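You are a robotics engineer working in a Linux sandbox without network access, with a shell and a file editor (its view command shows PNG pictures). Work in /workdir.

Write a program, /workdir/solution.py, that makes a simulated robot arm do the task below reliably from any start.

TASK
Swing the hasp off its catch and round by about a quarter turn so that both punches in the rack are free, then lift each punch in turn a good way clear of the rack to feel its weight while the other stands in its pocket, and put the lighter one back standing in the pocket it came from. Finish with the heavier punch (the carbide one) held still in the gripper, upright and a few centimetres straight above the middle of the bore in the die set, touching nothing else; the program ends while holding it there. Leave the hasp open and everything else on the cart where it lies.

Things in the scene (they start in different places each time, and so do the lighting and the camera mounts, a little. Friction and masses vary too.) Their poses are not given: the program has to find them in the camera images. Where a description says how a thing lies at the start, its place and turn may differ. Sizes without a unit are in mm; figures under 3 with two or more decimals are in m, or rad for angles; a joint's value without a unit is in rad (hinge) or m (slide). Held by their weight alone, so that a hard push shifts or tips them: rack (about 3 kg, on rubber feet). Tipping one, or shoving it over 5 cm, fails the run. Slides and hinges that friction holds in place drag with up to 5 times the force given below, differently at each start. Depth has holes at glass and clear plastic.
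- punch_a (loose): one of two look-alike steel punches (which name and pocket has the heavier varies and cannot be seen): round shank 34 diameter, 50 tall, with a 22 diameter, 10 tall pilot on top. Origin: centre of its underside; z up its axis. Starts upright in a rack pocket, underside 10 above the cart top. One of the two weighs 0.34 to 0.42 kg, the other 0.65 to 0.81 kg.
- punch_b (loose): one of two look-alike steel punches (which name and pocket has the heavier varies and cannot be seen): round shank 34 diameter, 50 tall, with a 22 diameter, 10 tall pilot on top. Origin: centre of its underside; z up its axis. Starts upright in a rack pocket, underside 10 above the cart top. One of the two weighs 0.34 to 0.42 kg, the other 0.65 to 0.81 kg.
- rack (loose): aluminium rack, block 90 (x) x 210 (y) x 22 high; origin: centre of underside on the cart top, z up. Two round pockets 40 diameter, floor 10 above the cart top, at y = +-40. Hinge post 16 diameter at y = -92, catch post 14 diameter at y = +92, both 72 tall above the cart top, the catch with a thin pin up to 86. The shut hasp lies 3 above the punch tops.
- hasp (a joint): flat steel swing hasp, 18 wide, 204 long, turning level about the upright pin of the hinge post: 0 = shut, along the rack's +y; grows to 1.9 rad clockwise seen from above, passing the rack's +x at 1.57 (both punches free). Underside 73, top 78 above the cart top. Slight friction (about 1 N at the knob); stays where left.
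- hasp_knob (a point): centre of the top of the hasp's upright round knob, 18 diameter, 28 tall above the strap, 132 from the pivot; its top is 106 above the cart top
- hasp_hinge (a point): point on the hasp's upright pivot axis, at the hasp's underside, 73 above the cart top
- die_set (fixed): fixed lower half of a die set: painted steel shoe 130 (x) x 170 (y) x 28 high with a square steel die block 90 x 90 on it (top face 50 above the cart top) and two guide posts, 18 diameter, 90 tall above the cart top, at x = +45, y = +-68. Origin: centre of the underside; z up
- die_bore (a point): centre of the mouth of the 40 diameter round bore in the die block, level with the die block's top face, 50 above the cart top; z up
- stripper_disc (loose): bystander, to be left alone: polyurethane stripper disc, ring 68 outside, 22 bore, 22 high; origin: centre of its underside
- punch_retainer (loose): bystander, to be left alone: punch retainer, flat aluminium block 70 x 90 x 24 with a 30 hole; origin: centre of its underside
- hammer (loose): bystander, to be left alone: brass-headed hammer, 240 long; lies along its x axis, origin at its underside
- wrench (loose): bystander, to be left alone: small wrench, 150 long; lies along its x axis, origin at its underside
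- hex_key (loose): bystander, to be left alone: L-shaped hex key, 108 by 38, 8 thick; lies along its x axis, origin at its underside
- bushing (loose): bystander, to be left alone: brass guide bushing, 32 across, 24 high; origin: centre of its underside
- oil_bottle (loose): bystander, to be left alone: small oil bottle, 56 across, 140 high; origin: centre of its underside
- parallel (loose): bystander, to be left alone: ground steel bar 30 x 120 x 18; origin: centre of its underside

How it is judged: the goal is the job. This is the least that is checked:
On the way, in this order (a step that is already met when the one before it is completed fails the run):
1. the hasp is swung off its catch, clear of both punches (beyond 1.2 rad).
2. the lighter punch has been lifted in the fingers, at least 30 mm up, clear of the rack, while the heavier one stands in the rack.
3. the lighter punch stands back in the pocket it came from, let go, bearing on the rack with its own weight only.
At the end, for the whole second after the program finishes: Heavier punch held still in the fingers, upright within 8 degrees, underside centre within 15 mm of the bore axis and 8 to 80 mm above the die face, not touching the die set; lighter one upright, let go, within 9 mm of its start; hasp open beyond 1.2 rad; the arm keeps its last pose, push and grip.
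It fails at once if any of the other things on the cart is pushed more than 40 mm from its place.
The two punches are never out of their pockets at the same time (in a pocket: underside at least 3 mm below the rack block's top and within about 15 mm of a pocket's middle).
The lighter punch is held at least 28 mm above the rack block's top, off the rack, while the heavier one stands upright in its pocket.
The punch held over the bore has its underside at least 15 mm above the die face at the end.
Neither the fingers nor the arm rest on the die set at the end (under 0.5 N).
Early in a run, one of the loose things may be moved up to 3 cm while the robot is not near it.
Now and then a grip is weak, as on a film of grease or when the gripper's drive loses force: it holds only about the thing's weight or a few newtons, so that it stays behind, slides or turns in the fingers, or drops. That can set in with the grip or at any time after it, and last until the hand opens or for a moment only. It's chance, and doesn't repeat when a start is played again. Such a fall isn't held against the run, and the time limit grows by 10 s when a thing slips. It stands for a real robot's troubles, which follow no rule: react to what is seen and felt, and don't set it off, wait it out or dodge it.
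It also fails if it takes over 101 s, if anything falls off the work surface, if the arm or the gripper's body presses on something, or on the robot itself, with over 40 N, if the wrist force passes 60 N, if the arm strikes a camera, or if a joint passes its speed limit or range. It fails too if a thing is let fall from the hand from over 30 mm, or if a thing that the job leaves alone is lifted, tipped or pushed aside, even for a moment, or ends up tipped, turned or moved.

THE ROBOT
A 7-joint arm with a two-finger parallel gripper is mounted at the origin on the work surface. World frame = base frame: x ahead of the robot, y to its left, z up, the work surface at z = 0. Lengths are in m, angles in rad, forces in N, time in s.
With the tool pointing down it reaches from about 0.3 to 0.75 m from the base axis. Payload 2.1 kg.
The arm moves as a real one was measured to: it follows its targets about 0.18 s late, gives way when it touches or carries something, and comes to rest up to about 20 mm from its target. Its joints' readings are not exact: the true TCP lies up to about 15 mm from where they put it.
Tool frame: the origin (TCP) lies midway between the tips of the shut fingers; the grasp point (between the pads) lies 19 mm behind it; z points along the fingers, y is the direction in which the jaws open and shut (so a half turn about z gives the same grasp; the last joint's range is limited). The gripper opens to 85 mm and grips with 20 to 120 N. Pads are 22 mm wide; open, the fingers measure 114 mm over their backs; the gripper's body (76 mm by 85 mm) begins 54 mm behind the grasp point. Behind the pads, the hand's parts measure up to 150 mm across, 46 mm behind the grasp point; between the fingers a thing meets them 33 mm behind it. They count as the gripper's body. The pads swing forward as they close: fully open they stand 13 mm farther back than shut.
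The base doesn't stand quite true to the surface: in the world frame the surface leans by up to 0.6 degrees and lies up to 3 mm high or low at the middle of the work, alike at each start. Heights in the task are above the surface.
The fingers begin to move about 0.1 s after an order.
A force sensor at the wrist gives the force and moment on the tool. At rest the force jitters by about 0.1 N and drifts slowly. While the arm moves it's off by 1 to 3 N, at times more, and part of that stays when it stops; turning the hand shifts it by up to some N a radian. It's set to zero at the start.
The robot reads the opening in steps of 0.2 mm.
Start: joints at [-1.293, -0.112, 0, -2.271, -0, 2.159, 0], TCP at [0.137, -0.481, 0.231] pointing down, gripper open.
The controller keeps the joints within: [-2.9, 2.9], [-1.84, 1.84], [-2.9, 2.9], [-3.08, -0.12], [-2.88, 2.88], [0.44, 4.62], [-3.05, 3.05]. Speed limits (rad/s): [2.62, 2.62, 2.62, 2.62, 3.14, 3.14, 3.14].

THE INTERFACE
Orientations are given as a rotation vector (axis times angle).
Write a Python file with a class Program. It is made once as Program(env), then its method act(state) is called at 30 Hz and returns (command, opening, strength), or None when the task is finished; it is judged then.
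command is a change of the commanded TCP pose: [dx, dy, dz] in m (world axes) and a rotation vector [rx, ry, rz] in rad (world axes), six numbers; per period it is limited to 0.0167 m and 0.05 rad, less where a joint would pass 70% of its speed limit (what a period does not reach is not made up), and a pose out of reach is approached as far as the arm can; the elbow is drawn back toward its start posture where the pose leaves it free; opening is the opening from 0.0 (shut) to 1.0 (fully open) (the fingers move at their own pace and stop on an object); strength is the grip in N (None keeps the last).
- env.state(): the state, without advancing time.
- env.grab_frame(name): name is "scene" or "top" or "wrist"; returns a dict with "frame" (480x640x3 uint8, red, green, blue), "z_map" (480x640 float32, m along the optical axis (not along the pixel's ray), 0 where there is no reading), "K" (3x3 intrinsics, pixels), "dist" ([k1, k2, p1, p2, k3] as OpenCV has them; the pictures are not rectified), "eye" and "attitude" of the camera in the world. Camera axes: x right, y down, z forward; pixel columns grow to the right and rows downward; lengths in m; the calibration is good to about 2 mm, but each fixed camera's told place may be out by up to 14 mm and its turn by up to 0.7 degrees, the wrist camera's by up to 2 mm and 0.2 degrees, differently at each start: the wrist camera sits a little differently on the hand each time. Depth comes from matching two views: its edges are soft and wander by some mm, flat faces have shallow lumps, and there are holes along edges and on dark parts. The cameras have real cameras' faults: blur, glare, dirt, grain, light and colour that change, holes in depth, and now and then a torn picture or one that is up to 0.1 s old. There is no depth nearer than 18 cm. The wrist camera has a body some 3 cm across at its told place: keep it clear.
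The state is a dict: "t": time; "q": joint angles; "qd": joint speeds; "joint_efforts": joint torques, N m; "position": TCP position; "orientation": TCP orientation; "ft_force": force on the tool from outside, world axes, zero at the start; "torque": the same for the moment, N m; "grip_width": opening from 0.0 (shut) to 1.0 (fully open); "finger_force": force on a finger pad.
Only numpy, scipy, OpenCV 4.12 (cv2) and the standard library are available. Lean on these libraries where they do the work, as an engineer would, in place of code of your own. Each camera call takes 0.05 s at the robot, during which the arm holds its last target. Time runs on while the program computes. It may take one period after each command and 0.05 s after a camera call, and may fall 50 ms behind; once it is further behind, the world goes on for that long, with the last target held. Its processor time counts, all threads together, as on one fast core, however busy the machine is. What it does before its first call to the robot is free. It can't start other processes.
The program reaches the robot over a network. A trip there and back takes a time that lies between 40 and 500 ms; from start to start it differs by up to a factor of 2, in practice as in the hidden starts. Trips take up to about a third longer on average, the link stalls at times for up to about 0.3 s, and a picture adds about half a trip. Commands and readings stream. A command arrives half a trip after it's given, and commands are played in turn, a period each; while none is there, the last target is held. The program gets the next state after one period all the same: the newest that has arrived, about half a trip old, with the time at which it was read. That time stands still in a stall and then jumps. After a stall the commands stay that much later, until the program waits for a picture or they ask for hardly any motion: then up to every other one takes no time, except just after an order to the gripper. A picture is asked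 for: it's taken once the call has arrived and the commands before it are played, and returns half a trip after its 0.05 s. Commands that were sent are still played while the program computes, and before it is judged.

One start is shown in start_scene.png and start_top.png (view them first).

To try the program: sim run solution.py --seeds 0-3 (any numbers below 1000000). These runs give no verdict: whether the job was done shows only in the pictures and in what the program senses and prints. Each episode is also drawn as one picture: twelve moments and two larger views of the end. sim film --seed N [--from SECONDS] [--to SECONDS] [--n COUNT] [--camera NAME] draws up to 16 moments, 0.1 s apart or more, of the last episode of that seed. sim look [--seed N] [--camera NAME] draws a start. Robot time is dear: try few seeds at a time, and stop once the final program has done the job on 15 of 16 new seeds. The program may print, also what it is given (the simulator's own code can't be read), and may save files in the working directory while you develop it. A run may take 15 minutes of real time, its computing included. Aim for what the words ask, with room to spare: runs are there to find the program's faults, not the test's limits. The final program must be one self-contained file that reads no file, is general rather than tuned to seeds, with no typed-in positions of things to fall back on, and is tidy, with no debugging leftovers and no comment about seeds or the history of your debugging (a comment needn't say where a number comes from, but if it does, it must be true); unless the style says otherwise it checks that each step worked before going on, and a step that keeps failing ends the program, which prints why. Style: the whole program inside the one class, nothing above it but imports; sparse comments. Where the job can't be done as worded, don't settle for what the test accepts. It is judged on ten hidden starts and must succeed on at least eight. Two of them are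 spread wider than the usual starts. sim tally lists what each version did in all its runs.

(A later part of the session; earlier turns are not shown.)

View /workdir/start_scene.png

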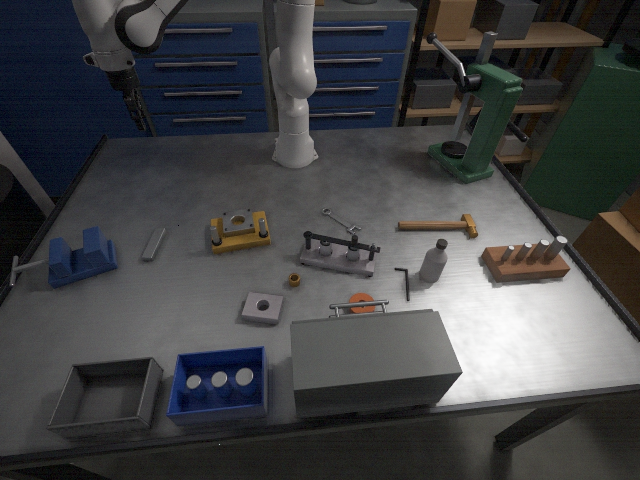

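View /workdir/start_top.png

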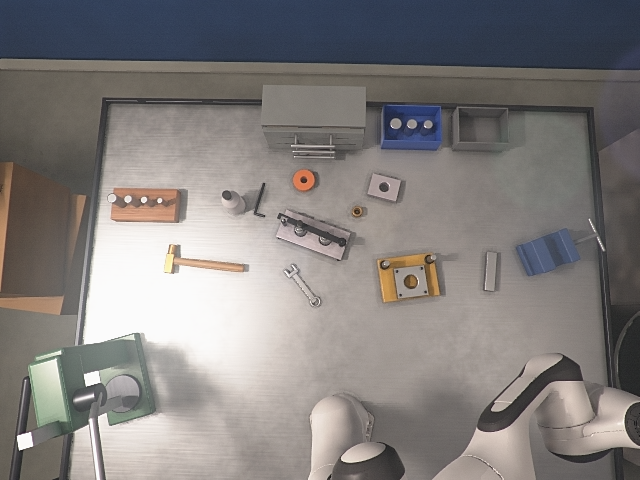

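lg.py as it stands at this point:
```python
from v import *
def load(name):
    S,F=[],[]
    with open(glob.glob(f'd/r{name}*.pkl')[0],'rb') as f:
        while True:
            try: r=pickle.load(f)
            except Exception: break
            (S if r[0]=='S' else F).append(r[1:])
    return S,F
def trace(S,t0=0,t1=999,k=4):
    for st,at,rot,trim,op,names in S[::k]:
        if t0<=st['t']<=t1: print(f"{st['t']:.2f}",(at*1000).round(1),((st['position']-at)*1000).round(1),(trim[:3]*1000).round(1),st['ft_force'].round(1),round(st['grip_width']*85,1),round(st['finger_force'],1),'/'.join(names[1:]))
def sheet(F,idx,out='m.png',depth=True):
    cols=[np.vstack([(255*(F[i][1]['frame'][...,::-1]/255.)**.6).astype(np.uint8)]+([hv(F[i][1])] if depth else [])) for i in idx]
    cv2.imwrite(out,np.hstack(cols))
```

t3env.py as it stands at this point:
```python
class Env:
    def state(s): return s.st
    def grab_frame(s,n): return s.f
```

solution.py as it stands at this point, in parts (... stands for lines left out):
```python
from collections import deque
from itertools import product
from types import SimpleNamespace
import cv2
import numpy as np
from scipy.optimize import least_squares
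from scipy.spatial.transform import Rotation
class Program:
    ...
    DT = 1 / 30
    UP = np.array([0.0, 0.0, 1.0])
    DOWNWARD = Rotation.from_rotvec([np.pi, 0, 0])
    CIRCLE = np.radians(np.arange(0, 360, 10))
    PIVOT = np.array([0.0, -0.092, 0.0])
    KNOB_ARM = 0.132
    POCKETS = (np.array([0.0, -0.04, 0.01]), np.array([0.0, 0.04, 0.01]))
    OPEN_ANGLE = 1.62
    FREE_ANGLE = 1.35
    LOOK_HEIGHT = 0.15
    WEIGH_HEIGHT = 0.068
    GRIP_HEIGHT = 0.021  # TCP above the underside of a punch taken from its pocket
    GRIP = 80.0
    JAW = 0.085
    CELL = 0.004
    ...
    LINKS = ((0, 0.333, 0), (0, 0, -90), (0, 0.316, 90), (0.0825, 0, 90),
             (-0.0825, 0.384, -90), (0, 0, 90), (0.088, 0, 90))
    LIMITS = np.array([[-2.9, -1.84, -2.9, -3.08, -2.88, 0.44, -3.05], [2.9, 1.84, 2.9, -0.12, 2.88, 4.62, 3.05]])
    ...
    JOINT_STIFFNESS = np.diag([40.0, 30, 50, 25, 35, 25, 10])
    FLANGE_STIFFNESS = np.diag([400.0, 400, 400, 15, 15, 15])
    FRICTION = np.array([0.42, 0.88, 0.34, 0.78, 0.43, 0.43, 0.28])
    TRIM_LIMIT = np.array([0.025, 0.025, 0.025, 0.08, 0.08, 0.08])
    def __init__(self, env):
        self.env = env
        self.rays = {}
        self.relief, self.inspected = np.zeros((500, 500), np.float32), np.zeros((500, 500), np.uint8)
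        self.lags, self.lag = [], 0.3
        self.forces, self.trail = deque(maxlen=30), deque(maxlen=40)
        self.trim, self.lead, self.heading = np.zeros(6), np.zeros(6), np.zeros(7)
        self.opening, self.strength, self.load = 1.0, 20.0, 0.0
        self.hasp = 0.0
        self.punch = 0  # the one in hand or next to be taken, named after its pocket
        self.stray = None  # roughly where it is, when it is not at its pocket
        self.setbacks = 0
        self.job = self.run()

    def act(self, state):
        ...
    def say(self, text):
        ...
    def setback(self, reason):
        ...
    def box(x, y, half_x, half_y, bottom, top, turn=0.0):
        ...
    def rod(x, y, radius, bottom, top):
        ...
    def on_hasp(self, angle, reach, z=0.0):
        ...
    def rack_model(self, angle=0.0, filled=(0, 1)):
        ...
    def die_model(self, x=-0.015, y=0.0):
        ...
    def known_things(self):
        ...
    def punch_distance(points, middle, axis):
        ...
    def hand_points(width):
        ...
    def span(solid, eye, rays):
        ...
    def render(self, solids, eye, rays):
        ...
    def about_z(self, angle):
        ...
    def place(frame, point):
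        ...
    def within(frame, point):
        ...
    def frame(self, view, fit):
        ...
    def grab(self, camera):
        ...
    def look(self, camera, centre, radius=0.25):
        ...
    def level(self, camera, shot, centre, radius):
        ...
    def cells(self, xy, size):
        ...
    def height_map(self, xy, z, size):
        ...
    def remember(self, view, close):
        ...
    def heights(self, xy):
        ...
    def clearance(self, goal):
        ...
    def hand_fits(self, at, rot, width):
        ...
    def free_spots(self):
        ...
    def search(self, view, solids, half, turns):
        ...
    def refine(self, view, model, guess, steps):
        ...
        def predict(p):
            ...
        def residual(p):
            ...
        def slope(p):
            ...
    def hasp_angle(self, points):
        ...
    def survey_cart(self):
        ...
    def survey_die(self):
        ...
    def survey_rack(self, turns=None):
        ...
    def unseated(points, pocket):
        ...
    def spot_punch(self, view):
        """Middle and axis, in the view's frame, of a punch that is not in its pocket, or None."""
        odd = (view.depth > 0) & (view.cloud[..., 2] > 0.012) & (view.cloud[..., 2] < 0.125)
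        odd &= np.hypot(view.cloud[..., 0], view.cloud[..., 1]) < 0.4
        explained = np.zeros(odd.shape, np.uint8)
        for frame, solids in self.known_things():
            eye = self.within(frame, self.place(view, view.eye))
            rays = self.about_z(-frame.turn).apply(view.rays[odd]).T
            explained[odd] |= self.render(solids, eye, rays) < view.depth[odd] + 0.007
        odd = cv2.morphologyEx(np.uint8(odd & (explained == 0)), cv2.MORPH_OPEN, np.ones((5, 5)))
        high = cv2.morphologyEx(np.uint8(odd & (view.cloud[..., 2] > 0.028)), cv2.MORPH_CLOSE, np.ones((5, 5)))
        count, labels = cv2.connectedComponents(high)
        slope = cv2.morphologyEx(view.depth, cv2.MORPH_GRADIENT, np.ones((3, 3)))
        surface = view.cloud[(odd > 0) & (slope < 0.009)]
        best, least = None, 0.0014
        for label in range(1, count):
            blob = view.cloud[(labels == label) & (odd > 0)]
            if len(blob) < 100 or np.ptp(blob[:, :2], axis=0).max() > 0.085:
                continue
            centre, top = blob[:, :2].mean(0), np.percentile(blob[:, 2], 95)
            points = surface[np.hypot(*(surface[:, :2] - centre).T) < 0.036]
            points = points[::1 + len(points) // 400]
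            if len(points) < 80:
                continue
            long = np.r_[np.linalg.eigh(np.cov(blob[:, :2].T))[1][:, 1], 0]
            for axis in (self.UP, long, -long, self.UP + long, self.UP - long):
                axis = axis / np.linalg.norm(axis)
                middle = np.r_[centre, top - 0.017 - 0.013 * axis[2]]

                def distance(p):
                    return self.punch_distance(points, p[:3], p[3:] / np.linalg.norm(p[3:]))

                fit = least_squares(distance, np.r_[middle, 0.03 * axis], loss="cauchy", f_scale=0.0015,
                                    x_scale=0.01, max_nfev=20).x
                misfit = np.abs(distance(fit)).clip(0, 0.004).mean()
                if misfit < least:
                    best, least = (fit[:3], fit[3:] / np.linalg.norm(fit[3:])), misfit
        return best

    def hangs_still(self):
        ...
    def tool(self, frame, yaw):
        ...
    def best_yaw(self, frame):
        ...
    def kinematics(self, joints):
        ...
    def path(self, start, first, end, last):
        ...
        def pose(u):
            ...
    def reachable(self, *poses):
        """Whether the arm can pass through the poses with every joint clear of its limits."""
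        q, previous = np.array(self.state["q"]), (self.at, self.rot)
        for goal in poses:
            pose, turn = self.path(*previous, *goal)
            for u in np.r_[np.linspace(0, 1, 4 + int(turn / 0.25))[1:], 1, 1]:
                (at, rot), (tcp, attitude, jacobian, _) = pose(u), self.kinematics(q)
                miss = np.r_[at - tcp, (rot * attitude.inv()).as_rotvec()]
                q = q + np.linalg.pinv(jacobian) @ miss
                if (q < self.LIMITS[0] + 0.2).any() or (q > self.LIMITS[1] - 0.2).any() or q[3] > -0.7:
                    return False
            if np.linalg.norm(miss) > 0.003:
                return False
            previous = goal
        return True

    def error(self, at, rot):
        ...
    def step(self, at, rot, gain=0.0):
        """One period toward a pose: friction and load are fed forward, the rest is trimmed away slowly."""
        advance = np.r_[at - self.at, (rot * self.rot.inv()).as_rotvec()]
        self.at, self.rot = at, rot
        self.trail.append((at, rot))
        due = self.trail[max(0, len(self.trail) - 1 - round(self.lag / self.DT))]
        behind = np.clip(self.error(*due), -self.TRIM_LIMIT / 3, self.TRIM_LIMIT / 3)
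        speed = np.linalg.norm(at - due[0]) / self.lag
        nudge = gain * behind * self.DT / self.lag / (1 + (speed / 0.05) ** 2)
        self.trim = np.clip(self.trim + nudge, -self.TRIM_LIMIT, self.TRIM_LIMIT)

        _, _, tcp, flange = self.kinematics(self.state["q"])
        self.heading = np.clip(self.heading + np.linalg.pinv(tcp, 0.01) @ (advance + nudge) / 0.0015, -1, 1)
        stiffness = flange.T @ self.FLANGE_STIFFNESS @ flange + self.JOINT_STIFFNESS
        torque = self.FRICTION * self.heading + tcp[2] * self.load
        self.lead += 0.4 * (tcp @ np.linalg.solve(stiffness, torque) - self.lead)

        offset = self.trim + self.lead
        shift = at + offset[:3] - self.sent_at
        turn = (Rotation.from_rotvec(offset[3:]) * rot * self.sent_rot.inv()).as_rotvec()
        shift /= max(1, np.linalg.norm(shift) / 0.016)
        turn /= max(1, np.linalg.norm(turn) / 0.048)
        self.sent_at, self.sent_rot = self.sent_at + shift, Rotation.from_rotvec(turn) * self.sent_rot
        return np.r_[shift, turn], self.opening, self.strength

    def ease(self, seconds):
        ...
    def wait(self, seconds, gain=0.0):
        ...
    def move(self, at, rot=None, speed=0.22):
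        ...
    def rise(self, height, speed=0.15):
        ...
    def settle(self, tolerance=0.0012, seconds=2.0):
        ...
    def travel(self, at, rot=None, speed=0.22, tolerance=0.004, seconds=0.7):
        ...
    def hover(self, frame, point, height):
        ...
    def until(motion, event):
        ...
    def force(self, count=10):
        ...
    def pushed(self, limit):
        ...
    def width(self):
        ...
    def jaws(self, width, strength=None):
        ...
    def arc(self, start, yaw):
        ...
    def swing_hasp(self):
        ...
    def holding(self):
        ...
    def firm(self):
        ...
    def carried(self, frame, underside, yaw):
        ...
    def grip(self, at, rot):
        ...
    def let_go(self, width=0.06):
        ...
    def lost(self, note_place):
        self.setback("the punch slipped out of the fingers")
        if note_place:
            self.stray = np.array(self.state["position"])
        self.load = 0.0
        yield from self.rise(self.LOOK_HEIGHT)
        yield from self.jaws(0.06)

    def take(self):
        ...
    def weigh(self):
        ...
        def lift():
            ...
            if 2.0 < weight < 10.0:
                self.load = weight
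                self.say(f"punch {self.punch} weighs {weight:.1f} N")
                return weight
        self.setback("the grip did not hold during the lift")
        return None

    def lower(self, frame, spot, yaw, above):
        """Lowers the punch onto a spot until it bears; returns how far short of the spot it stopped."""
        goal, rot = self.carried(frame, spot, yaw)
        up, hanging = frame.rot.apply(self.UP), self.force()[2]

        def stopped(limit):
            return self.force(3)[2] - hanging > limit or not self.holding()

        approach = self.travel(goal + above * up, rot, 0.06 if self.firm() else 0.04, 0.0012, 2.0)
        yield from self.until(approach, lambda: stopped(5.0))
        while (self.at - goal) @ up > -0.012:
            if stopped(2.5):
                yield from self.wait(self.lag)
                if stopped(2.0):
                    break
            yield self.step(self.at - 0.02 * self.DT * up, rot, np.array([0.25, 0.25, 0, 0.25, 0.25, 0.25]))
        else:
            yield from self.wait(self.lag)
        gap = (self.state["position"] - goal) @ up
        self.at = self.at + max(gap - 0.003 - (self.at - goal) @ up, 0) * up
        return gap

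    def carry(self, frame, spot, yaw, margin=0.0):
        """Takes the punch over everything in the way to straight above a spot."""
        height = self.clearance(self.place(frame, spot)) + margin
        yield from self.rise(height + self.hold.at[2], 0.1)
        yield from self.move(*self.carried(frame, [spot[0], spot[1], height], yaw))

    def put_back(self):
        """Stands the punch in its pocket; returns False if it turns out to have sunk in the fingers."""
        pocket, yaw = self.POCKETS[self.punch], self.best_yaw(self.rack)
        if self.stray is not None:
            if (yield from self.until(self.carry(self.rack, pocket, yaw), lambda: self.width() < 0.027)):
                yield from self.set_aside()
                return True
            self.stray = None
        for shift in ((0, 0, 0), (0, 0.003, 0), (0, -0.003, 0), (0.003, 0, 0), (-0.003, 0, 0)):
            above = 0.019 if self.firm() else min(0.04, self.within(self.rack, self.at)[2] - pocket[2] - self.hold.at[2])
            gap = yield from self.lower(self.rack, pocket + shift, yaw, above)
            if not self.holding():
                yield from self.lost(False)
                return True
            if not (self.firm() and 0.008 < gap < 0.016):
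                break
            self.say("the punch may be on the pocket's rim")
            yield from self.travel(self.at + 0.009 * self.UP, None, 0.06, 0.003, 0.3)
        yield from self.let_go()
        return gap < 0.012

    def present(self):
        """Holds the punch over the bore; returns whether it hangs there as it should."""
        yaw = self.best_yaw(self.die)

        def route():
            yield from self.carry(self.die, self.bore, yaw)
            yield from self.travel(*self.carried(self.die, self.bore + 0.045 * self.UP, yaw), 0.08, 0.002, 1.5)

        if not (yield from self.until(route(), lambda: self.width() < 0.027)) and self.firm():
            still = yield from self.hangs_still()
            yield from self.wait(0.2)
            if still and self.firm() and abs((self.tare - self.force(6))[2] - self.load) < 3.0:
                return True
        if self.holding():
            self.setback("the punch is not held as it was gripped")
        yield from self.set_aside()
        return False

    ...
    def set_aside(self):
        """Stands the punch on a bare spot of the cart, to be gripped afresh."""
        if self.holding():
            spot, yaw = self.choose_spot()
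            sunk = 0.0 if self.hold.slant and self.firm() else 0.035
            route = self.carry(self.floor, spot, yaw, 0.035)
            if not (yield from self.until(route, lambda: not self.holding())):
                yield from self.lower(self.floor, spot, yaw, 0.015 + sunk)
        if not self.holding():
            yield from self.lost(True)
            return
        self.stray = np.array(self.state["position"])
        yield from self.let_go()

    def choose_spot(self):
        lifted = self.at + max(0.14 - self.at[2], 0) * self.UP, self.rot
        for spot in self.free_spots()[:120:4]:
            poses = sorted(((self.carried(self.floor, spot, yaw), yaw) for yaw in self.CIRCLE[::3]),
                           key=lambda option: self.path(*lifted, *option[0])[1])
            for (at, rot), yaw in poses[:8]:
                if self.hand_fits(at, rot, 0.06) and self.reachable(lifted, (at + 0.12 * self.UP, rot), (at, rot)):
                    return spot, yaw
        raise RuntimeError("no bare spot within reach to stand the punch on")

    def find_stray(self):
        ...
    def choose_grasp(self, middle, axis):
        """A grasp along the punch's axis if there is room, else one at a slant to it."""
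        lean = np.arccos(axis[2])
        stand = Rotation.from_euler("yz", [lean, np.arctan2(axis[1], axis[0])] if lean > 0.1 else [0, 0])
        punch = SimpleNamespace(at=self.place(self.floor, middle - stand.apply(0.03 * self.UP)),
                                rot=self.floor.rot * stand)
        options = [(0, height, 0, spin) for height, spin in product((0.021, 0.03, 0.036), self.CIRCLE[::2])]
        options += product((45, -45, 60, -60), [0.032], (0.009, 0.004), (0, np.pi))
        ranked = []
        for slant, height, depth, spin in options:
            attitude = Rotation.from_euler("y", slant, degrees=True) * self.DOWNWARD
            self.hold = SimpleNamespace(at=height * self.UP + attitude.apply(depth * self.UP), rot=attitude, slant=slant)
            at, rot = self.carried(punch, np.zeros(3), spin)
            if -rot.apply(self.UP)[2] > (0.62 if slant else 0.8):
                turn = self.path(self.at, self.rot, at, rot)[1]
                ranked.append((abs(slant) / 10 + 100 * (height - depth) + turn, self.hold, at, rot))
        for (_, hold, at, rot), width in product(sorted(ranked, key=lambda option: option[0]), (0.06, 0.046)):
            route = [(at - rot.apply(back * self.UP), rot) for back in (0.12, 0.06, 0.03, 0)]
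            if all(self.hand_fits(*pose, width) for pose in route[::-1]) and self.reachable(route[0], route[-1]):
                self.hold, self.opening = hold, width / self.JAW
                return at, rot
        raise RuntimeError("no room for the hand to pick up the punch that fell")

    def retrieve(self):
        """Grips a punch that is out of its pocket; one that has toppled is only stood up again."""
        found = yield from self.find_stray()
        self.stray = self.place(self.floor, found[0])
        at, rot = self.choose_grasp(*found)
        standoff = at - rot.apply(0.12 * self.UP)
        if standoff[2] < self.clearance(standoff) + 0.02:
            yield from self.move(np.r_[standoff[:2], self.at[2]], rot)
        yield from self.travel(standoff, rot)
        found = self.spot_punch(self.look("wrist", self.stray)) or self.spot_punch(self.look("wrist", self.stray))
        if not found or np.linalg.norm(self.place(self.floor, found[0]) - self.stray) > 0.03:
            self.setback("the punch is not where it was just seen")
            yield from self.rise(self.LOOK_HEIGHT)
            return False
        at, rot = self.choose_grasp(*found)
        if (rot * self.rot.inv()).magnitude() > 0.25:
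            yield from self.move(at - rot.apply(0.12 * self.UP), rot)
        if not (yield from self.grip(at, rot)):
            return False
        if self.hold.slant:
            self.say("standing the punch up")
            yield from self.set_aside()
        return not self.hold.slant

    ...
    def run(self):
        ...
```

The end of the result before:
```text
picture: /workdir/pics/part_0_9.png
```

```bash
cd /workdir; cat > t5.py <<'E'
from lg import *
from solution import Program
from t3env import Env
def setup(name):
    S,F=load(name);e=Env();P=Program(e)
    def use(i): e.f,e.st=F[i][1],F[i][2];P.state=e.st;P.at=np.array(e.st['position']);P.rot=R.from_rotvec(e.st['orientation'])
    use(0);P.survey_cart();use(1);P.survey_die();use(2);P.survey_rack(P.CIRCLE);P.hasp=1.6;use(3);P.survey_rack()
    return P,use,F
if __name__=='__main__':
  for name,k,idx in (('21971610_13333',0,(7,8)),('21971610_13331',0,(6,7,8,9)),('22115977',0,(5,6,7,8)),('22293518',1,(5,6,7,8))):
    P,use,F=setup(name);P.punch=k;print(name)
    for i in idx:
        use(i);v=P.look('wrist',P.at+P.rot.apply([0,0,.1]));f=P.spot_punch(v)
        print(i,f and (P.place(v,f[0]),f[1]),P.state['q'].round(2))
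        if f:
            try: at,rot=P.choose_grasp(*f);print('     ',P.hold.slant,P.hold.at,P.opening)
            except RuntimeError as x: print(x)
E
python3 t5.py
cat > t6.py <<'E'
from t5 import *
P,use,F=setup('21971610_13333');use(7);P.look('wrist',P.at);P.relief[:]=0;P.known_things=lambda:()
for x,y in ((.33,0),(.4,-.05),(.45,.2),(.55,0),(.65,-.1),(.7,.1)):
    row=[]
    for h in np.radians(np.arange(0,360,30)):
        try: P.choose_grasp(P.within(P.floor,np.array([x,y,0]))*[1,1,0]+[0,0,.017],np.array([np.cos(h),np.sin(h),0]));row.append(P.hold.slant)
        except RuntimeError: row.append('--')
    print(x,y,row)
E
python3 t6.py
```

```text
21971610_13333
7 (array([ 0.3853, -0.0167,  0.0207]), array([0.6448, 0.7642, 0.0166])) [ 0.15 -0.22  0.16 -2.42  0.01  2.2  -1.41]
      -60 [ 0.0078 -0.      0.0275] 0.7058823529411764
8 (array([ 0.3792, -0.025 ,  0.0192]), array([-0.6476, -0.7619, -0.0053])) [ 0.17  0.15  0.06 -2.27 -0.34  1.99 -0.43]
no room for the hand to pick up the punch that fell
21971610_13331
6 (array([0.6796, 0.005 , 0.023 ]), array([-0.2425,  0.9701,  0.0103])) [ 0.05  0.12 -0.08 -2.01  0.02  2.15 -1.19]
      -60 [ 0.0078 -0.      0.0275] 0.7058823529411764
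7 (array([0.6811, 0.0017, 0.0227]), array([ 0.2193, -0.9757,  0.0015])) [ 0.37  0.53 -0.13 -1.75 -0.6   2.19 -1.18]
      60 [-0.0078 -0.      0.0275] 0.7058823529411764
8 (array([0.4458, 0.0322, 0.0335]), array([-0.0466,  0.011 ,  0.9989])) [ 0.53 -0.18 -0.32 -2.38 -0.08  2.24 -0.88]
      0 [0.    0.    0.021] 0.7058823529411764
9 (array([0.4448, 0.033 , 0.0343]), array([0.0071, 0.0058, 1.    ])) [ 0.33 -0.16 -0.26 -2.58 -0.08  2.45 -0.91]
      0 [0.    0.    0.021] 0.7058823529411764
22115977
5 (array([0.4181, 0.2578, 0.0415]), array([-0.9025,  0.3588,  0.2382])) [ 0.62 -0.07  0.06 -2.26 -0.01  2.2  -1.28]
      -60 [ 0.0035 -0.      0.03  ] 0.7058823529411764
6 (array([0.4163, 0.261 , 0.0421]), array([-0.9044,  0.3598,  0.2294])) [ 0.64 -0.14  0.06 -2.59 -0.44  2.54 -1.7 ]
      -60 [ 0.0035 -0.      0.03  ] 0.7058823529411764
7 (array([0.4892, 0.1054, 0.0356]), array([-0.0446, -0.001 ,  0.999 ])) [ 0.61 -0.15 -0.25 -2.35 -0.07  2.22 -1.55]
      0 [0.    0.    0.021] 0.7058823529411764
8 (array([0.4879, 0.1044, 0.035 ]), array([-0.0141,  0.0189,  0.9997])) [ 0.41 -0.   -0.19 -2.39 -0.02  2.41 -1.86]
      0 [0.    0.    0.021] 0.7058823529411764
22293518
5 (array([0.4827, 0.142 , 0.0662]), array([ 0.1737, -0.9241,  0.3403])) [ 0.29 -0.01  0.15 -2.18 -0.02  2.18 -1.08]
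      45 [-0.0064 -0.      0.0256] 0.7058823529411764
6 (array([0.4819, 0.1398, 0.065 ]), array([ 0.186 , -0.9297,  0.318 ])) [ 0.12  0.02 -0.1  -2.31  0.54  2.21 -2.09]
      45 [-0.0064 -0.      0.0256] 0.7058823529411764
7 (array([0.365 , 0.138 , 0.0314]), array([0.0137, 0.008 , 0.9999])) [ 0.74 -0.38 -0.21 -2.56 -0.13  2.2  -0.91]
      0 [0.    0.    0.021] 0.7058823529411764
8 (array([0.3646, 0.1371, 0.0321]), array([-0.0095,  0.0162,  0.9998])) [ 0.56 -0.32 -0.21 -2.75 -0.12  2.46 -0.94]
      0 [0.    0.    0.021] 0.7058823529411764
0.33 0 [-45, -45, -45, -45, '--', '--', '--', '--', '--', 60, 60, -45]
0.4 -0.05 [-45, -45, -45, -45, '--', '--', '--', '--', 45, 45, 60, -45]
0.45 0.2 [45, -45, -45, -45, -45, -45, '--', '--', 45, 45, 45, 45]
0.55 0 [-60, -60, -45, -45, -45, -45, 60, 60, 45, 45, 45, 60]
0.65 -0.1 ['--', '--', -60, -45, -45, -45, 60, 45, 45, 45, -60, '--']
0.7 0.1 ['--', '--', '--', -45, -45, -45, -45, 45, 45, 45, -60, '--']
```

```bash
cd /workdir; python3 - <<'E'
s=open('solution.py').read()
s=s.replace("product((45, -45, 60, -60), [0.032]","product((45, -45, 60, -60, 72, -72), [0.032]")
s=s.replace("self.LIMITS[0] + 0.2).any() or (q > self.LIMITS[1] - 0.2).any() or q[3] > -0.7","self.LIMITS[0] + 0.14).any() or (q > self.LIMITS[1] - 0.14).any() or q[3] > -0.7")
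a=s.index("        odd = cv2.morphologyEx(np.uint8(odd &");b=s.index("        best, least = None, 0.0014")
s=s[:a]+'''        odd &= explained == 0
        high = cv2.morphologyEx(np.uint8(odd & (view.cloud[..., 2] > 0.026)), cv2.MORPH_CLOSE, np.ones((3, 3)))
        count, labels = cv2.connectedComponents(cv2.morphologyEx(high, cv2.MORPH_OPEN, np.ones((5, 5))))
        slope = cv2.morphologyEx(view.depth, cv2.MORPH_GRADIENT, np.ones((3, 3)))
        surface = view.cloud[odd & (slope < 0.009)]
'''+s[b:]
s=s.replace("(labels == label) & (odd > 0)","(labels == label) & odd").replace(".T) < 0.036]",".T) < 0.04]")
s=s.replace("                if misfit < least:\n                    best, least = (fit[:3]","                if DBG: print('      ',centre,len(points),fit[3:]/np.linalg.norm(fit[3:]),round(misfit*1000,2))\n                if misfit < least:\n                    best, least = (fit[:3]")
open('s_dbg.py','w').write(s.replace('DBG','True'))
import re
open('solution.py','w').write(re.sub(r" *if DBG.*\n","",s))
E
sed 's/from solution/from s_dbg/' t5.py > t5d.py; python3 t5d.py | head -70; python3 t6.py
python3 -c "
from t5 import *
P,use,F=setup('21971610_13333');use(7);v=P.look('wrist',P.at)
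print(np.where(v.depth>0,v.cloud[...,2]*1000,-1)[88:144:2,372:428:2].round().astype(int))"
```

```text
21971610_13333
       [-0.0535 -0.1565] 306 [ 0.0387 -0.0387 -0.9985] 2.15
       [-0.0535 -0.1565] 306 [0.645  0.7641 0.0157] 0.81
       [-0.0535 -0.1565] 306 [-0.6443 -0.7646 -0.0152] 0.69
       [-0.0535 -0.1565] 306 [0.6    0.7834 0.1624] 1.38
       [-0.0535 -0.1565] 306 [-0.6434 -0.7436  0.1819] 1.66
       [-0.3723 -0.1179] 374 [0.0226 0.0886 0.9958] 3.02
       [-0.3723 -0.1179] 374 [-0.1522  0.9863  0.0635] 2.62
       [-0.3723 -0.1179] 374 [ 0.4824 -0.8733 -0.0683] 2.62
       [-0.3723 -0.1179] 374 [-0.3042  0.8715  0.3847] 2.63
       [-0.3723 -0.1179] 374 [ 0.4456 -0.8924  0.0711] 2.61
7 (array([ 0.3794, -0.0236,  0.0205]), array([-0.6443, -0.7646, -0.0152])) [ 0.15 -0.22  0.16 -2.42  0.01  2.2  -1.41]
      -72 [ 0.0086 -0.      0.0292] 0.7058823529411764
       [ 0.0656 -0.2168] 228 [0.0087 0.002  1.    ] 0.54
       [ 0.0656 -0.2168] 228 [-0.0093  0.879  -0.4767] 1.95
       [ 0.0656 -0.2168] 228 [ 0.0491 -0.9105  0.4107] 1.91
       [ 0.0656 -0.2168] 228 [-0.0062  0.0135  0.9999] 0.59
       [ 0.0656 -0.2168] 228 [ 0.3601 -0.5087  0.782 ] 1.53
       [-0.0068 -0.0107] 359 [-0.0038 -0.0064 -1.    ] 1.99
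       [-0.0068 -0.0107] 359 [0.6454 0.7638 0.0066] 0.65
       [-0.0068 -0.0107] 359 [-0.6457 -0.7636 -0.0045] 0.5
       [-0.0068 -0.0107] 359 [0.6301 0.7531 0.1892] 1.39
       [-0.0068 -0.0107] 359 [0.6453 0.7639 0.0063] 0.65
8 (array([ 0.3792, -0.025 ,  0.0192]), array([-0.6457, -0.7636, -0.0045])) [ 0.17  0.15  0.06 -2.27 -0.34  1.99 -0.43]
no room for the hand to pick up the punch that fell
21971610_13331
       [ 0.3044 -0.2404] 338 [-0.3754  0.2269  0.8986] 1.87
       [ 0.3044 -0.2404] 338 [-0.1186  0.9905 -0.069 ] 2.13
       [ 0.3044 -0.2404] 338 [-0.0307 -0.9993 -0.022 ] 2.13
       [ 0.3044 -0.2404] 338 [0.0477 0.5595 0.8275] 2.18
       [ 0.3044 -0.2404] 338 [-0.458  -0.7422  0.4892] 2.12
       [ 0.3061 -0.1924] 387 [-0.0077 -0.0106 -0.9999] 1.27
       [ 0.3061 -0.1924] 387 [ 0.6867 -0.7267 -0.0196] 1.85
       [ 0.3061 -0.1924] 387 [ 0.0131 -0.9996  0.0248] 2.02
       [ 0.3061 -0.1924] 387 [-0.7365  0.5763  0.3541] 2.15
       [ 0.3061 -0.1924] 387 [-0.0124 -0.9505  0.3105] 2.22
       [0.0966 0.0149] 255 [-0.0897  0.4342  0.8963] 2.34
       [0.0966 0.0149] 255 [-0.233   0.9724  0.0111] 0.77
       [0.0966 0.0149] 255 [ 0.2371 -0.9715 -0.0071] 0.68
       [0.0966 0.0149] 255 [-0.2968  0.9275  0.2271] 1.43
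       [0.0966 0.0149] 255 [-0.2143  0.9767  0.0065] 0.78
6 (array([ 0.6815, -0.002 ,  0.0231]), array([ 0.2371, -0.9715, -0.0071])) [ 0.05  0.12 -0.08 -2.01  0.02  2.15 -1.19]
      60 [-0.0078 -0.      0.0275] 0.7058823529411764
       [ 0.0009 -0.0032] 377 [0.0624 0.5062 0.8602] 2.47
       [ 0.0009 -0.0032] 377 [-0.2202  0.9754  0.0062] 0.66
       [ 0.0009 -0.0032] 377 [ 0.2236 -0.9747 -0.0016] 0.53
       [ 0.0009 -0.0032] 377 [-0.2588  0.9474  0.1883] 1.43
       [ 0.0009 -0.0032] 377 [-0.2193  0.9756  0.0085] 0.66
7 (array([0.6811, 0.0017, 0.0227]), array([ 0.2236, -0.9747, -0.0016])) [ 0.37  0.53 -0.13 -1.75 -0.6   2.19 -1.18]
      60 [-0.0078 -0.      0.0275] 0.7058823529411764
       [-0.027  -0.0655] 316 [-0.0359  0.0111  0.9993] 0.67
       [-0.027  -0.0655] 316 [0.7369 0.6753 0.0301] 1.43
       [-0.027  -0.0655] 316 [ 0.2585 -0.9553  0.1432] 1.59
       [-0.027  -0.0655] 316 [0.1884 0.732  0.6548] 1.4
       [-0.027  -0.0655] 316 [-0.1423 -0.7162  0.6832] 1.38
       [ 0.3149 -0.0311] 324 [ 0.0501 -0.019   0.9986] 3.36
       [ 0.3149 -0.0311] 324 [0.1491 0.0028 0.9888] 3.29
       [ 0.3149 -0.0311] 324 [ 0.1294 -0.2525 -0.9589] 3.23
       [ 0.3149 -0.0311] 324 [0.1202 0.0706 0.9902] 3.31
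       [ 0.3149 -0.0311] 324 [ 0.802  -0.0981  0.5892] 3.08
       [ 0.3527 -0.0278] 302 [-0.7966 -0.1438  0.5871] 3.28
       [ 0.3527 -0.0278] 302 [0.3045 0.9519 0.0333] 3.19
       [ 0.3527 -0.0278] 302 [-0.4118 -0.8048 -0.4275] 3.22
       [ 0.3527 -0.0278] 302 [0.465  0.4191 0.7799] 3.2
       [ 0.3527 -0.0278] 302 [ 0.2001 -0.5287  0.8249] 3.13
8 (array([0.4457, 0.0321, 0.0335]), array([-0.0359,  0.0111,  0.9993])) [ 0.53 -0.18 -0.32 -2.38 -0.08  2.24 -0.88]
      0 [0.    0.    0.021] 0.7058823529411764
       [ 0.0006 -0.0018] 269 [0.     0.0079 1.    ] 0.5
       [ 0.0006 -0.0018] 269 [0.2206 0.6785 0.7007] 1.25
       [ 0.0006 -0.0018] 269 [-0.204  -0.9666 -0.1549] 1.1
0.33 0 [-45, -45, -45, -45, '--', '--', '--', '--', '--', 60, 60, -45]
0.4 -0.05 [-45, -45, -45, -45, -45, '--', '--', '--', 45, 45, 60, -45]
0.45 0.2 [45, -45, -45, -45, -45, -45, -72, '--', 45, 45, 45, 45]
0.55 0 [-60, -60, -45, -45, -45, -45, 60, 60, 45, 45, 45, 60]
0.65 -0.1 [-72, -72, -60, -45, -45, -45, 60, 45, 45, 45, 72, 72]
0.7 0.1 ['--', '--', -72, -45, -45, -45, -45, 45, 45, 45, 72, '--']
[[ 0  0 -1  1  1  1 -1 -1 -1 -1 -1 -1 -1 -1  1 -1 -1 -1 -1  0  1 -1  0  0  2 -1  0  0]
 [ 0 -1 -1  0  1  0 -1 -1 -1 -1 -1 -1 -1 -1 -1 -1 -1 -1  1  3  5  9  5  2  0 -1  0 -2]
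 [ 1 -1  0  0  0 -1 -1 -2 -2 -1 -1  1  0 -1  0  0 -1 22 -1  8 18 22 18  4  1  0 -1 -1]
 [ 2  0  1 -1 -2 -1 -2  0 -1 -1  1 -1 -1  1  2 -1 18 25 27 27 26 26 26 20  5 -1 -1  1]
 [-1  0 -1 -1 -1  0 -1 -1  0  0  0 -1  1  0 -1 18 26 26 32 30 30 31 27 27 22 -1 -1  0]
 [ 1  1 -1  1 -1 -1  2  0  1  0  2  0  2 -1 18 25 28 30 -1 32 33 33 29 25 27 20  2  1]
 [ 0 -1  1  1 -1  0  1  2  1  0  1  1 10 23 28 28 30 32 32 32 33 33 31 26 27 23 -1  0]
 [ 0  0  1  0  1  0 -1  0  1  1  0 10 21 27 28 29 31 32 33 33 32 33 32 28 26 24 11  2]
 [-2  0 -1  0  1  0 -1  0  0  1  7 21 25 28 29 30 33 34 34 34 33 32 32 29 25 16 -1  0]
 [ 0 -1 -2 -1  0 -1  0  0  2 12 22 26 29 30 31 32 33 32 32 33 33 32 33 31 20  7 -1 -1]
 [ 0 -1  0 -1  0  1 -1  3 16 24 27 30 31 31 32 33 34 32 33 32 33 32 29 29 -1  0 -1 -1]
 [-1 -1 -1  1 -1 -1  4 12 26 27 29 32 31 33 32 32 34 36 33 32 31 29 30 28 -1  2 -1 -1]
 [-1 -1  0  1  1  5 12 24 28 31 30 31 32 33 32 32 34 35 33 31 31 28 28 26 12 -1 -1 -1]
 [ 1  2  1  1 -1 17 24 28 30 -1 31 31 33 33 32 33 33 33 32 30 28 26 25 17 -1 -1 -1 -1]
 [-1  0  3 -1 23 25 29 28 30 32 33 34 33 32 33 32 32 31 32 30 25 21 11  1 -1 -1 -1 -1]
 [ 0  0 -1 25 27 30 31 32 32 32 34 34 33 34 32 34 33 30 29 27 21 10  0  0 -1 -1 -1 -1]
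 [ 1  2 17 25 29 31 32 32 32 33 34 33 32 33 32 31 32 30 28 22 12  1  0  0  0 -2 -3 -1]
 [ 1  1 17 25 27 32 33 35 33 33 33 33 34 32 31 31 32 26 19  8  1  0 -1 -1  2  0  1  0]
 [ 1  1 14 20 26 29 33 31 33 34 35 34 32 32 30 29 27 15  3 -1  1 -1  1  0  2 -1  1  1]
 [-1  3 11 18 23 27 32 35 33 34 32 33 32 30 29 26 14  2  0 -2 -1 -1  0  0 -1  1 -1 -1]
 [ 0  0  8 16 19 23 30 33 32 33 32 32 29 27 24 17  2 -1  1  0  0  0  0  1 -1  0 -1 -1]
 [ 0  2  3  9 15 20 26 32 32 31 31 31 28 24 15  4 -1  0  0  0  2 -1  0  0 -1 -1  0  0]
 [-1 -1  1  5 10 14 20 25 31 32 31 29 27 17  4  1  2 -1  1  1 -2 -1  0 -1  1  2 -1 -1]
 [ 1  1  1  1  3  8 12 22 28 31 30 28 23  7  0  0  0  1  1  0  0  1  1  1 -1  0  0  0]
 [-1 -2  0 -1  1  2  8 20 24 29 28 24 10  0 -1  0 -2  0  1  1  1  3  0  0 -1 -2  0  0]
 [-1  1  2  0  0  2  6 12 19 23 21 12  1  0  1  0  0  1  0  1  0  0 -1  0  1  1  2 -1]
 [-1  1  0  0  2  0  1  1  5 11  9  2 -1  1  1  0  1 -1  1  0  1  2  0  1  0 -1 -1 -1]
 [-1 -1  1  1  0  0  0  1 -1  1  0  1  1  0  0  1  0  0  1  2 -1  1 -1 -1  0  0 -1 -1]]
Exception ignored on flushing sys.stdout:
BrokenPipeError: [Errno 32] Broken pipe
```

```bash
cd /workdir; python3 - <<'E'
s=open('solution.py').read()
def rep(a,b):
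    global s
    assert s.count(a)==1,(a,s.count(a))
    s=s.replace(a,b)
rep("best, least = None, 0.0014","best, least = None, 0.00105")
rep("""            if len(points) < 80:
""","""            if len(points) < 80 or np.hypot(*(centre + view.at[:2])) > 0.78:
""")
rep("""        shift = at + offset[:3] - self.sent_at
        turn = (Rotation.from_rotvec(offset[3:]) * rot * self.sent_rot.inv()).as_rotvec()
        shift /= max(1, np.linalg.norm(shift) / 0.016)
        turn /= max(1, np.linalg.norm(turn) / 0.048)
        self.sent_at, self.sent_rot = self.sent_at + shift, Rotation.from_rotvec(turn) * self.sent_rot
        return np.r_[shift, turn], self.opening, self.strength
""","""        turn = Rotation.from_rotvec(offset[3:]) * rot * self.sent_rot.inv()
        command = np.r_[at + offset[:3] - self.sent_at, turn.as_rotvec()]
        command /= max(1, np.linalg.norm(command[:3]) / 0.016, np.linalg.norm(command[3:]) / 0.048,
                       np.abs(to_joints @ command).max() / self.DT / 1.55)
        self.sent_at, self.sent_rot = self.sent_at + command[:3], Rotation.from_rotvec(command[3:]) * self.sent_rot
        return command, self.opening, self.strength
""")
rep("""        self.heading = np.clip(self.heading + np.linalg.pinv(tcp, 0.01) @ (advance""","""        to_joints = np.linalg.pinv(tcp, 0.01)
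        self.heading = np.clip(self.heading + to_joints @ (advance""")
a=s.index("    def lower(");b=s.index("    def carry(")
s=s[:a]+'''    def lower(self, frame, spot, yaw, above, below, tolerance):
        """Lowers the punch onto a spot until it bears; returns how far short of the spot it stopped.

        It creeps from `above` the spot to at most `below` it."""
        goal, rot = self.carried(frame, spot, yaw)
        up, hanging = frame.rot.apply(self.UP), self.force()[2]

        def stopped(limit):
            return self.force(3)[2] - hanging > limit or not self.holding()

        speed = max(0.06 if self.firm() else 0.04, ((self.at - goal) @ up - above) / 1.4)
        approach = self.travel(goal + above * up, rot, speed, tolerance, 2.0 if self.firm() else 0.5)
        yield from self.until(approach, lambda: stopped(5.0))
        while (self.at - goal) @ up > -below:
            if stopped(2.5):
                yield from self.wait(self.lag)
                if stopped(2.0):
                    break
            yield self.step(self.at - 0.02 * self.DT * up, rot, np.array([0.25, 0.25, 0, 0.25, 0.25, 0.25]))
        else:
            yield from self.wait(self.lag)
        gap = (self.state["position"] - goal) @ up
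        self.at = self.at + (max(gap - 0.003, -below / 2) - (self.at - goal) @ up) * up
        return gap

'''+s[b:]
rep("""            above = 0.019 if self.firm() else min(0.04, self.within(self.rack, self.at)[2] - pocket[2] - self.hold.at[2])
            gap = yield from self.lower(self.rack, pocket + shift, yaw, above)
""","""            lifted = self.within(self.rack, self.at)[2] - pocket[2] - self.hold.at[2]
            above, below = (0.019, 0.012) if self.firm() else (min(0.03, lifted), 0.002)
            gap = yield from self.lower(self.rack, pocket + shift, yaw, above, below, 0.0012)
""")
rep("""        if self.holding():
            self.setback("the punch is not held""","""        yield from self.wait(0.2)
        if self.holding():
            self.setback("the punch is not held""")
rep("""        \"\"\"Stands the punch on a bare spot of the cart, to be gripped afresh.\"\"\"
""","""        \"\"\"Puts the punch down on a bare spot of the cart, to be gripped afresh.\"\"\"
        yield from self.wait(0.1)
""")
rep("yield from self.lower(self.floor, spot, yaw, 0.015 + sunk)","yield from self.lower(self.floor, spot, yaw, 0.015 + sunk, 0.022, 0.004)")
rep("""        self.stray = np.array(self.state["position"])
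        yield from self.let_go()
""","""        self.stray = self.place(self.floor, spot)
        self.expected = None if self.hold.slant == 90 else (spot + 0.03 * self.UP, self.UP)
        yield from self.let_go()
""")
rep("""            poses = sorted(((self.carried(self.floor, spot, yaw), yaw) for yaw in self.CIRCLE[::3]),
""","""            # A punch that stays lying is laid across the arm, where the wrist can lean over it.
            across = np.arctan2(*self.place(self.floor, spot)[1::-1]) + np.array([-np.pi / 2, np.pi / 2])
            yaws = across if self.hold.slant == 90 else self.CIRCLE[::3]
            poses = sorted(((self.carried(self.floor, spot, yaw), yaw) for yaw in yaws),
""")
rep("product((45, -45, 60, -60, 72, -72), [0.032]","product((45, -45, 60, -60, 72, -72, 90, -90), [0.032]")
rep("""                ranked.append((abs(slant) / 10 + 100 * (height - depth) + turn, self.hold, at, rot))
""","""                if abs(slant) == 90:
                    self.hold = SimpleNamespace(at=(0.017 - depth) * self.UP, rot=self.DOWNWARD, slant=90)
                ranked.append(((slant / 25) ** 2 + 100 * (height - depth) + turn, self.hold, at, rot))
""")
rep('''"""A grasp along the punch's axis if there is room, else one at a slant to it."""''','''"""A grasp along the punch's axis if there is room, else at a slant to it, else square across it."""''')
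rep('''one that has toppled is only stood up again."""
        found = yield from self.find_stray()
''','''one that has toppled is only stood up or turned."""
        found = self.expected or (yield from self.find_stray())
        self.expected = None
''')
rep('''self.say("standing the punch up")''','''self.say("turning the fallen punch" if self.hold.slant == 90 else "standing the fallen punch up")''')
rep("""        self.setbacks = 0
""","""        self.expected = None  # its middle and axis, when it was just stood on the cart
        self.setbacks = 0
""")
open('solution.py','w').write(s)
E
python3 t6.py
cat > low.txt <<'E'
_B2 = Program
class Program(_B2):
    k = 0
    def grip(s, at, rot):
        s.k += 1
        return (yield from super().grip(at + [0, 0, {1: .011, 3: .02, 4: .015}.get(s.k, 0)], rot))
    def weigh(s):
        s.at = s.at
        w = yield from super().weigh()
        s.grab('wrist')
        return w
E
cat solution.py wrap.txt low.txt > fl.py; sim run fl.py --seeds 4
```

```text
0.33 0 [-45, -45, -45, -45, '--', '--', '--', '--', '--', 60, -45, -45]
0.4 -0.05 [-45, -45, -45, -45, -45, 90, 90, 90, 45, 45, -45, -45]
0.45 0.2 [45, -45, -45, -45, -45, -45, -72, 90, 45, 45, 45, 45]
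0.55 0 [-60, -60, -45, -45, -45, -45, 60, 60, 45, 45, 45, 60]
0.65 -0.1 [-72, -72, -60, -45, -45, -45, 60, 45, 45, 45, -60, 72]
0.7 0.1 [90, 90, -72, -45, -45, -45, -45, 45, 45, 45, -60, 90]
seed 4: ran (89.73 s, 2.01 s of it while the program computed)
  peaks (forces smoothed over 0.04 s; joint_speed as a share of its limit): {'wrist_N': 7.81, 'joint_speed': 0.37}
  printed:
    log 22548534_19151
      9.3 s    dbg rack [ 0.6056 -0.2209  0.0058] 6.074 hasp 0.057 punches [array([-8.5,  1.1]), array([-5.4, -1.9])] lag 0.31
     19.3 s    dbg rack [ 0.6049 -0.2214  0.0049] 6.073 hasp 1.619 punches [array([ 0.1, -0.9]), array([ 0.3, -1.8])] lag 0.32
     24.1 s  punch 0 weighs 3.7 N
     27.1 s    dbg lower gap 12.6 err [-0.2287 -0.4409] F [-0.7301  0.4546  0.3442]
     27.1 s  the punch may be on the pocket's rim
     31.4 s    dbg lower gap 12.6 err [0.5795 1.3024] F [-1.6009 -2.0681  0.7445]
     31.4 s  the punch may be on the pocket's rim
     35.4 s    dbg lower gap 12.7 err [ 0.3686 -0.5564] F [-0.5462  0.0439 -0.3592]
     35.4 s  the punch may be on the pocket's rim
     39.6 s    dbg lower gap 12.7 err [ 1.1824 -0.4398] F [-2.6526  0.0756  0.7792]
     39.6 s  the punch may be on the pocket's rim
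     43.6 s    dbg lower gap 12.7 err [ 0.1779 -0.0486] F [-0.6386  0.6108  1.3135]
     43.6 s  the punch may be on the pocket's rim
     45.6 s  the punch sank in the fingers, so its lift does not count
     46.5 s    dbg rack [ 0.6044 -0.2206  0.0051] 6.070 hasp 1.628 punches [array([-1.6,  0.6]), array([ 1.4, -4. ])] lag 0.32
     53.2 s  punch 0 weighs 3.8 N
     56.9 s    dbg lower gap 0.6 err [-0.6892 -0.1515] F [-0.9056  0.2891  1.4151]
     60.1 s    dbg rack [ 0.6062 -0.2203  0.0059] 6.079 hasp 1.626 punches [array([0.3, 1.5]), array([ 0.4, -1.8])] lag 0.32
     65.4 s  punch 1 weighs 6.8 N
     70.5 s  the punch is not held as it was gripped
     75.4 s    dbg lower gap 29.6 err [-1.2605  0.0047] F [-1.1148 -0.6405 -0.6286]
     84.5 s  punch 1 weighs 6.9 N
     88.3 s  holding the heavier punch over the bore
seed 4 drawn, picture: /workdir/pics/film_17_4.png
1 run
```

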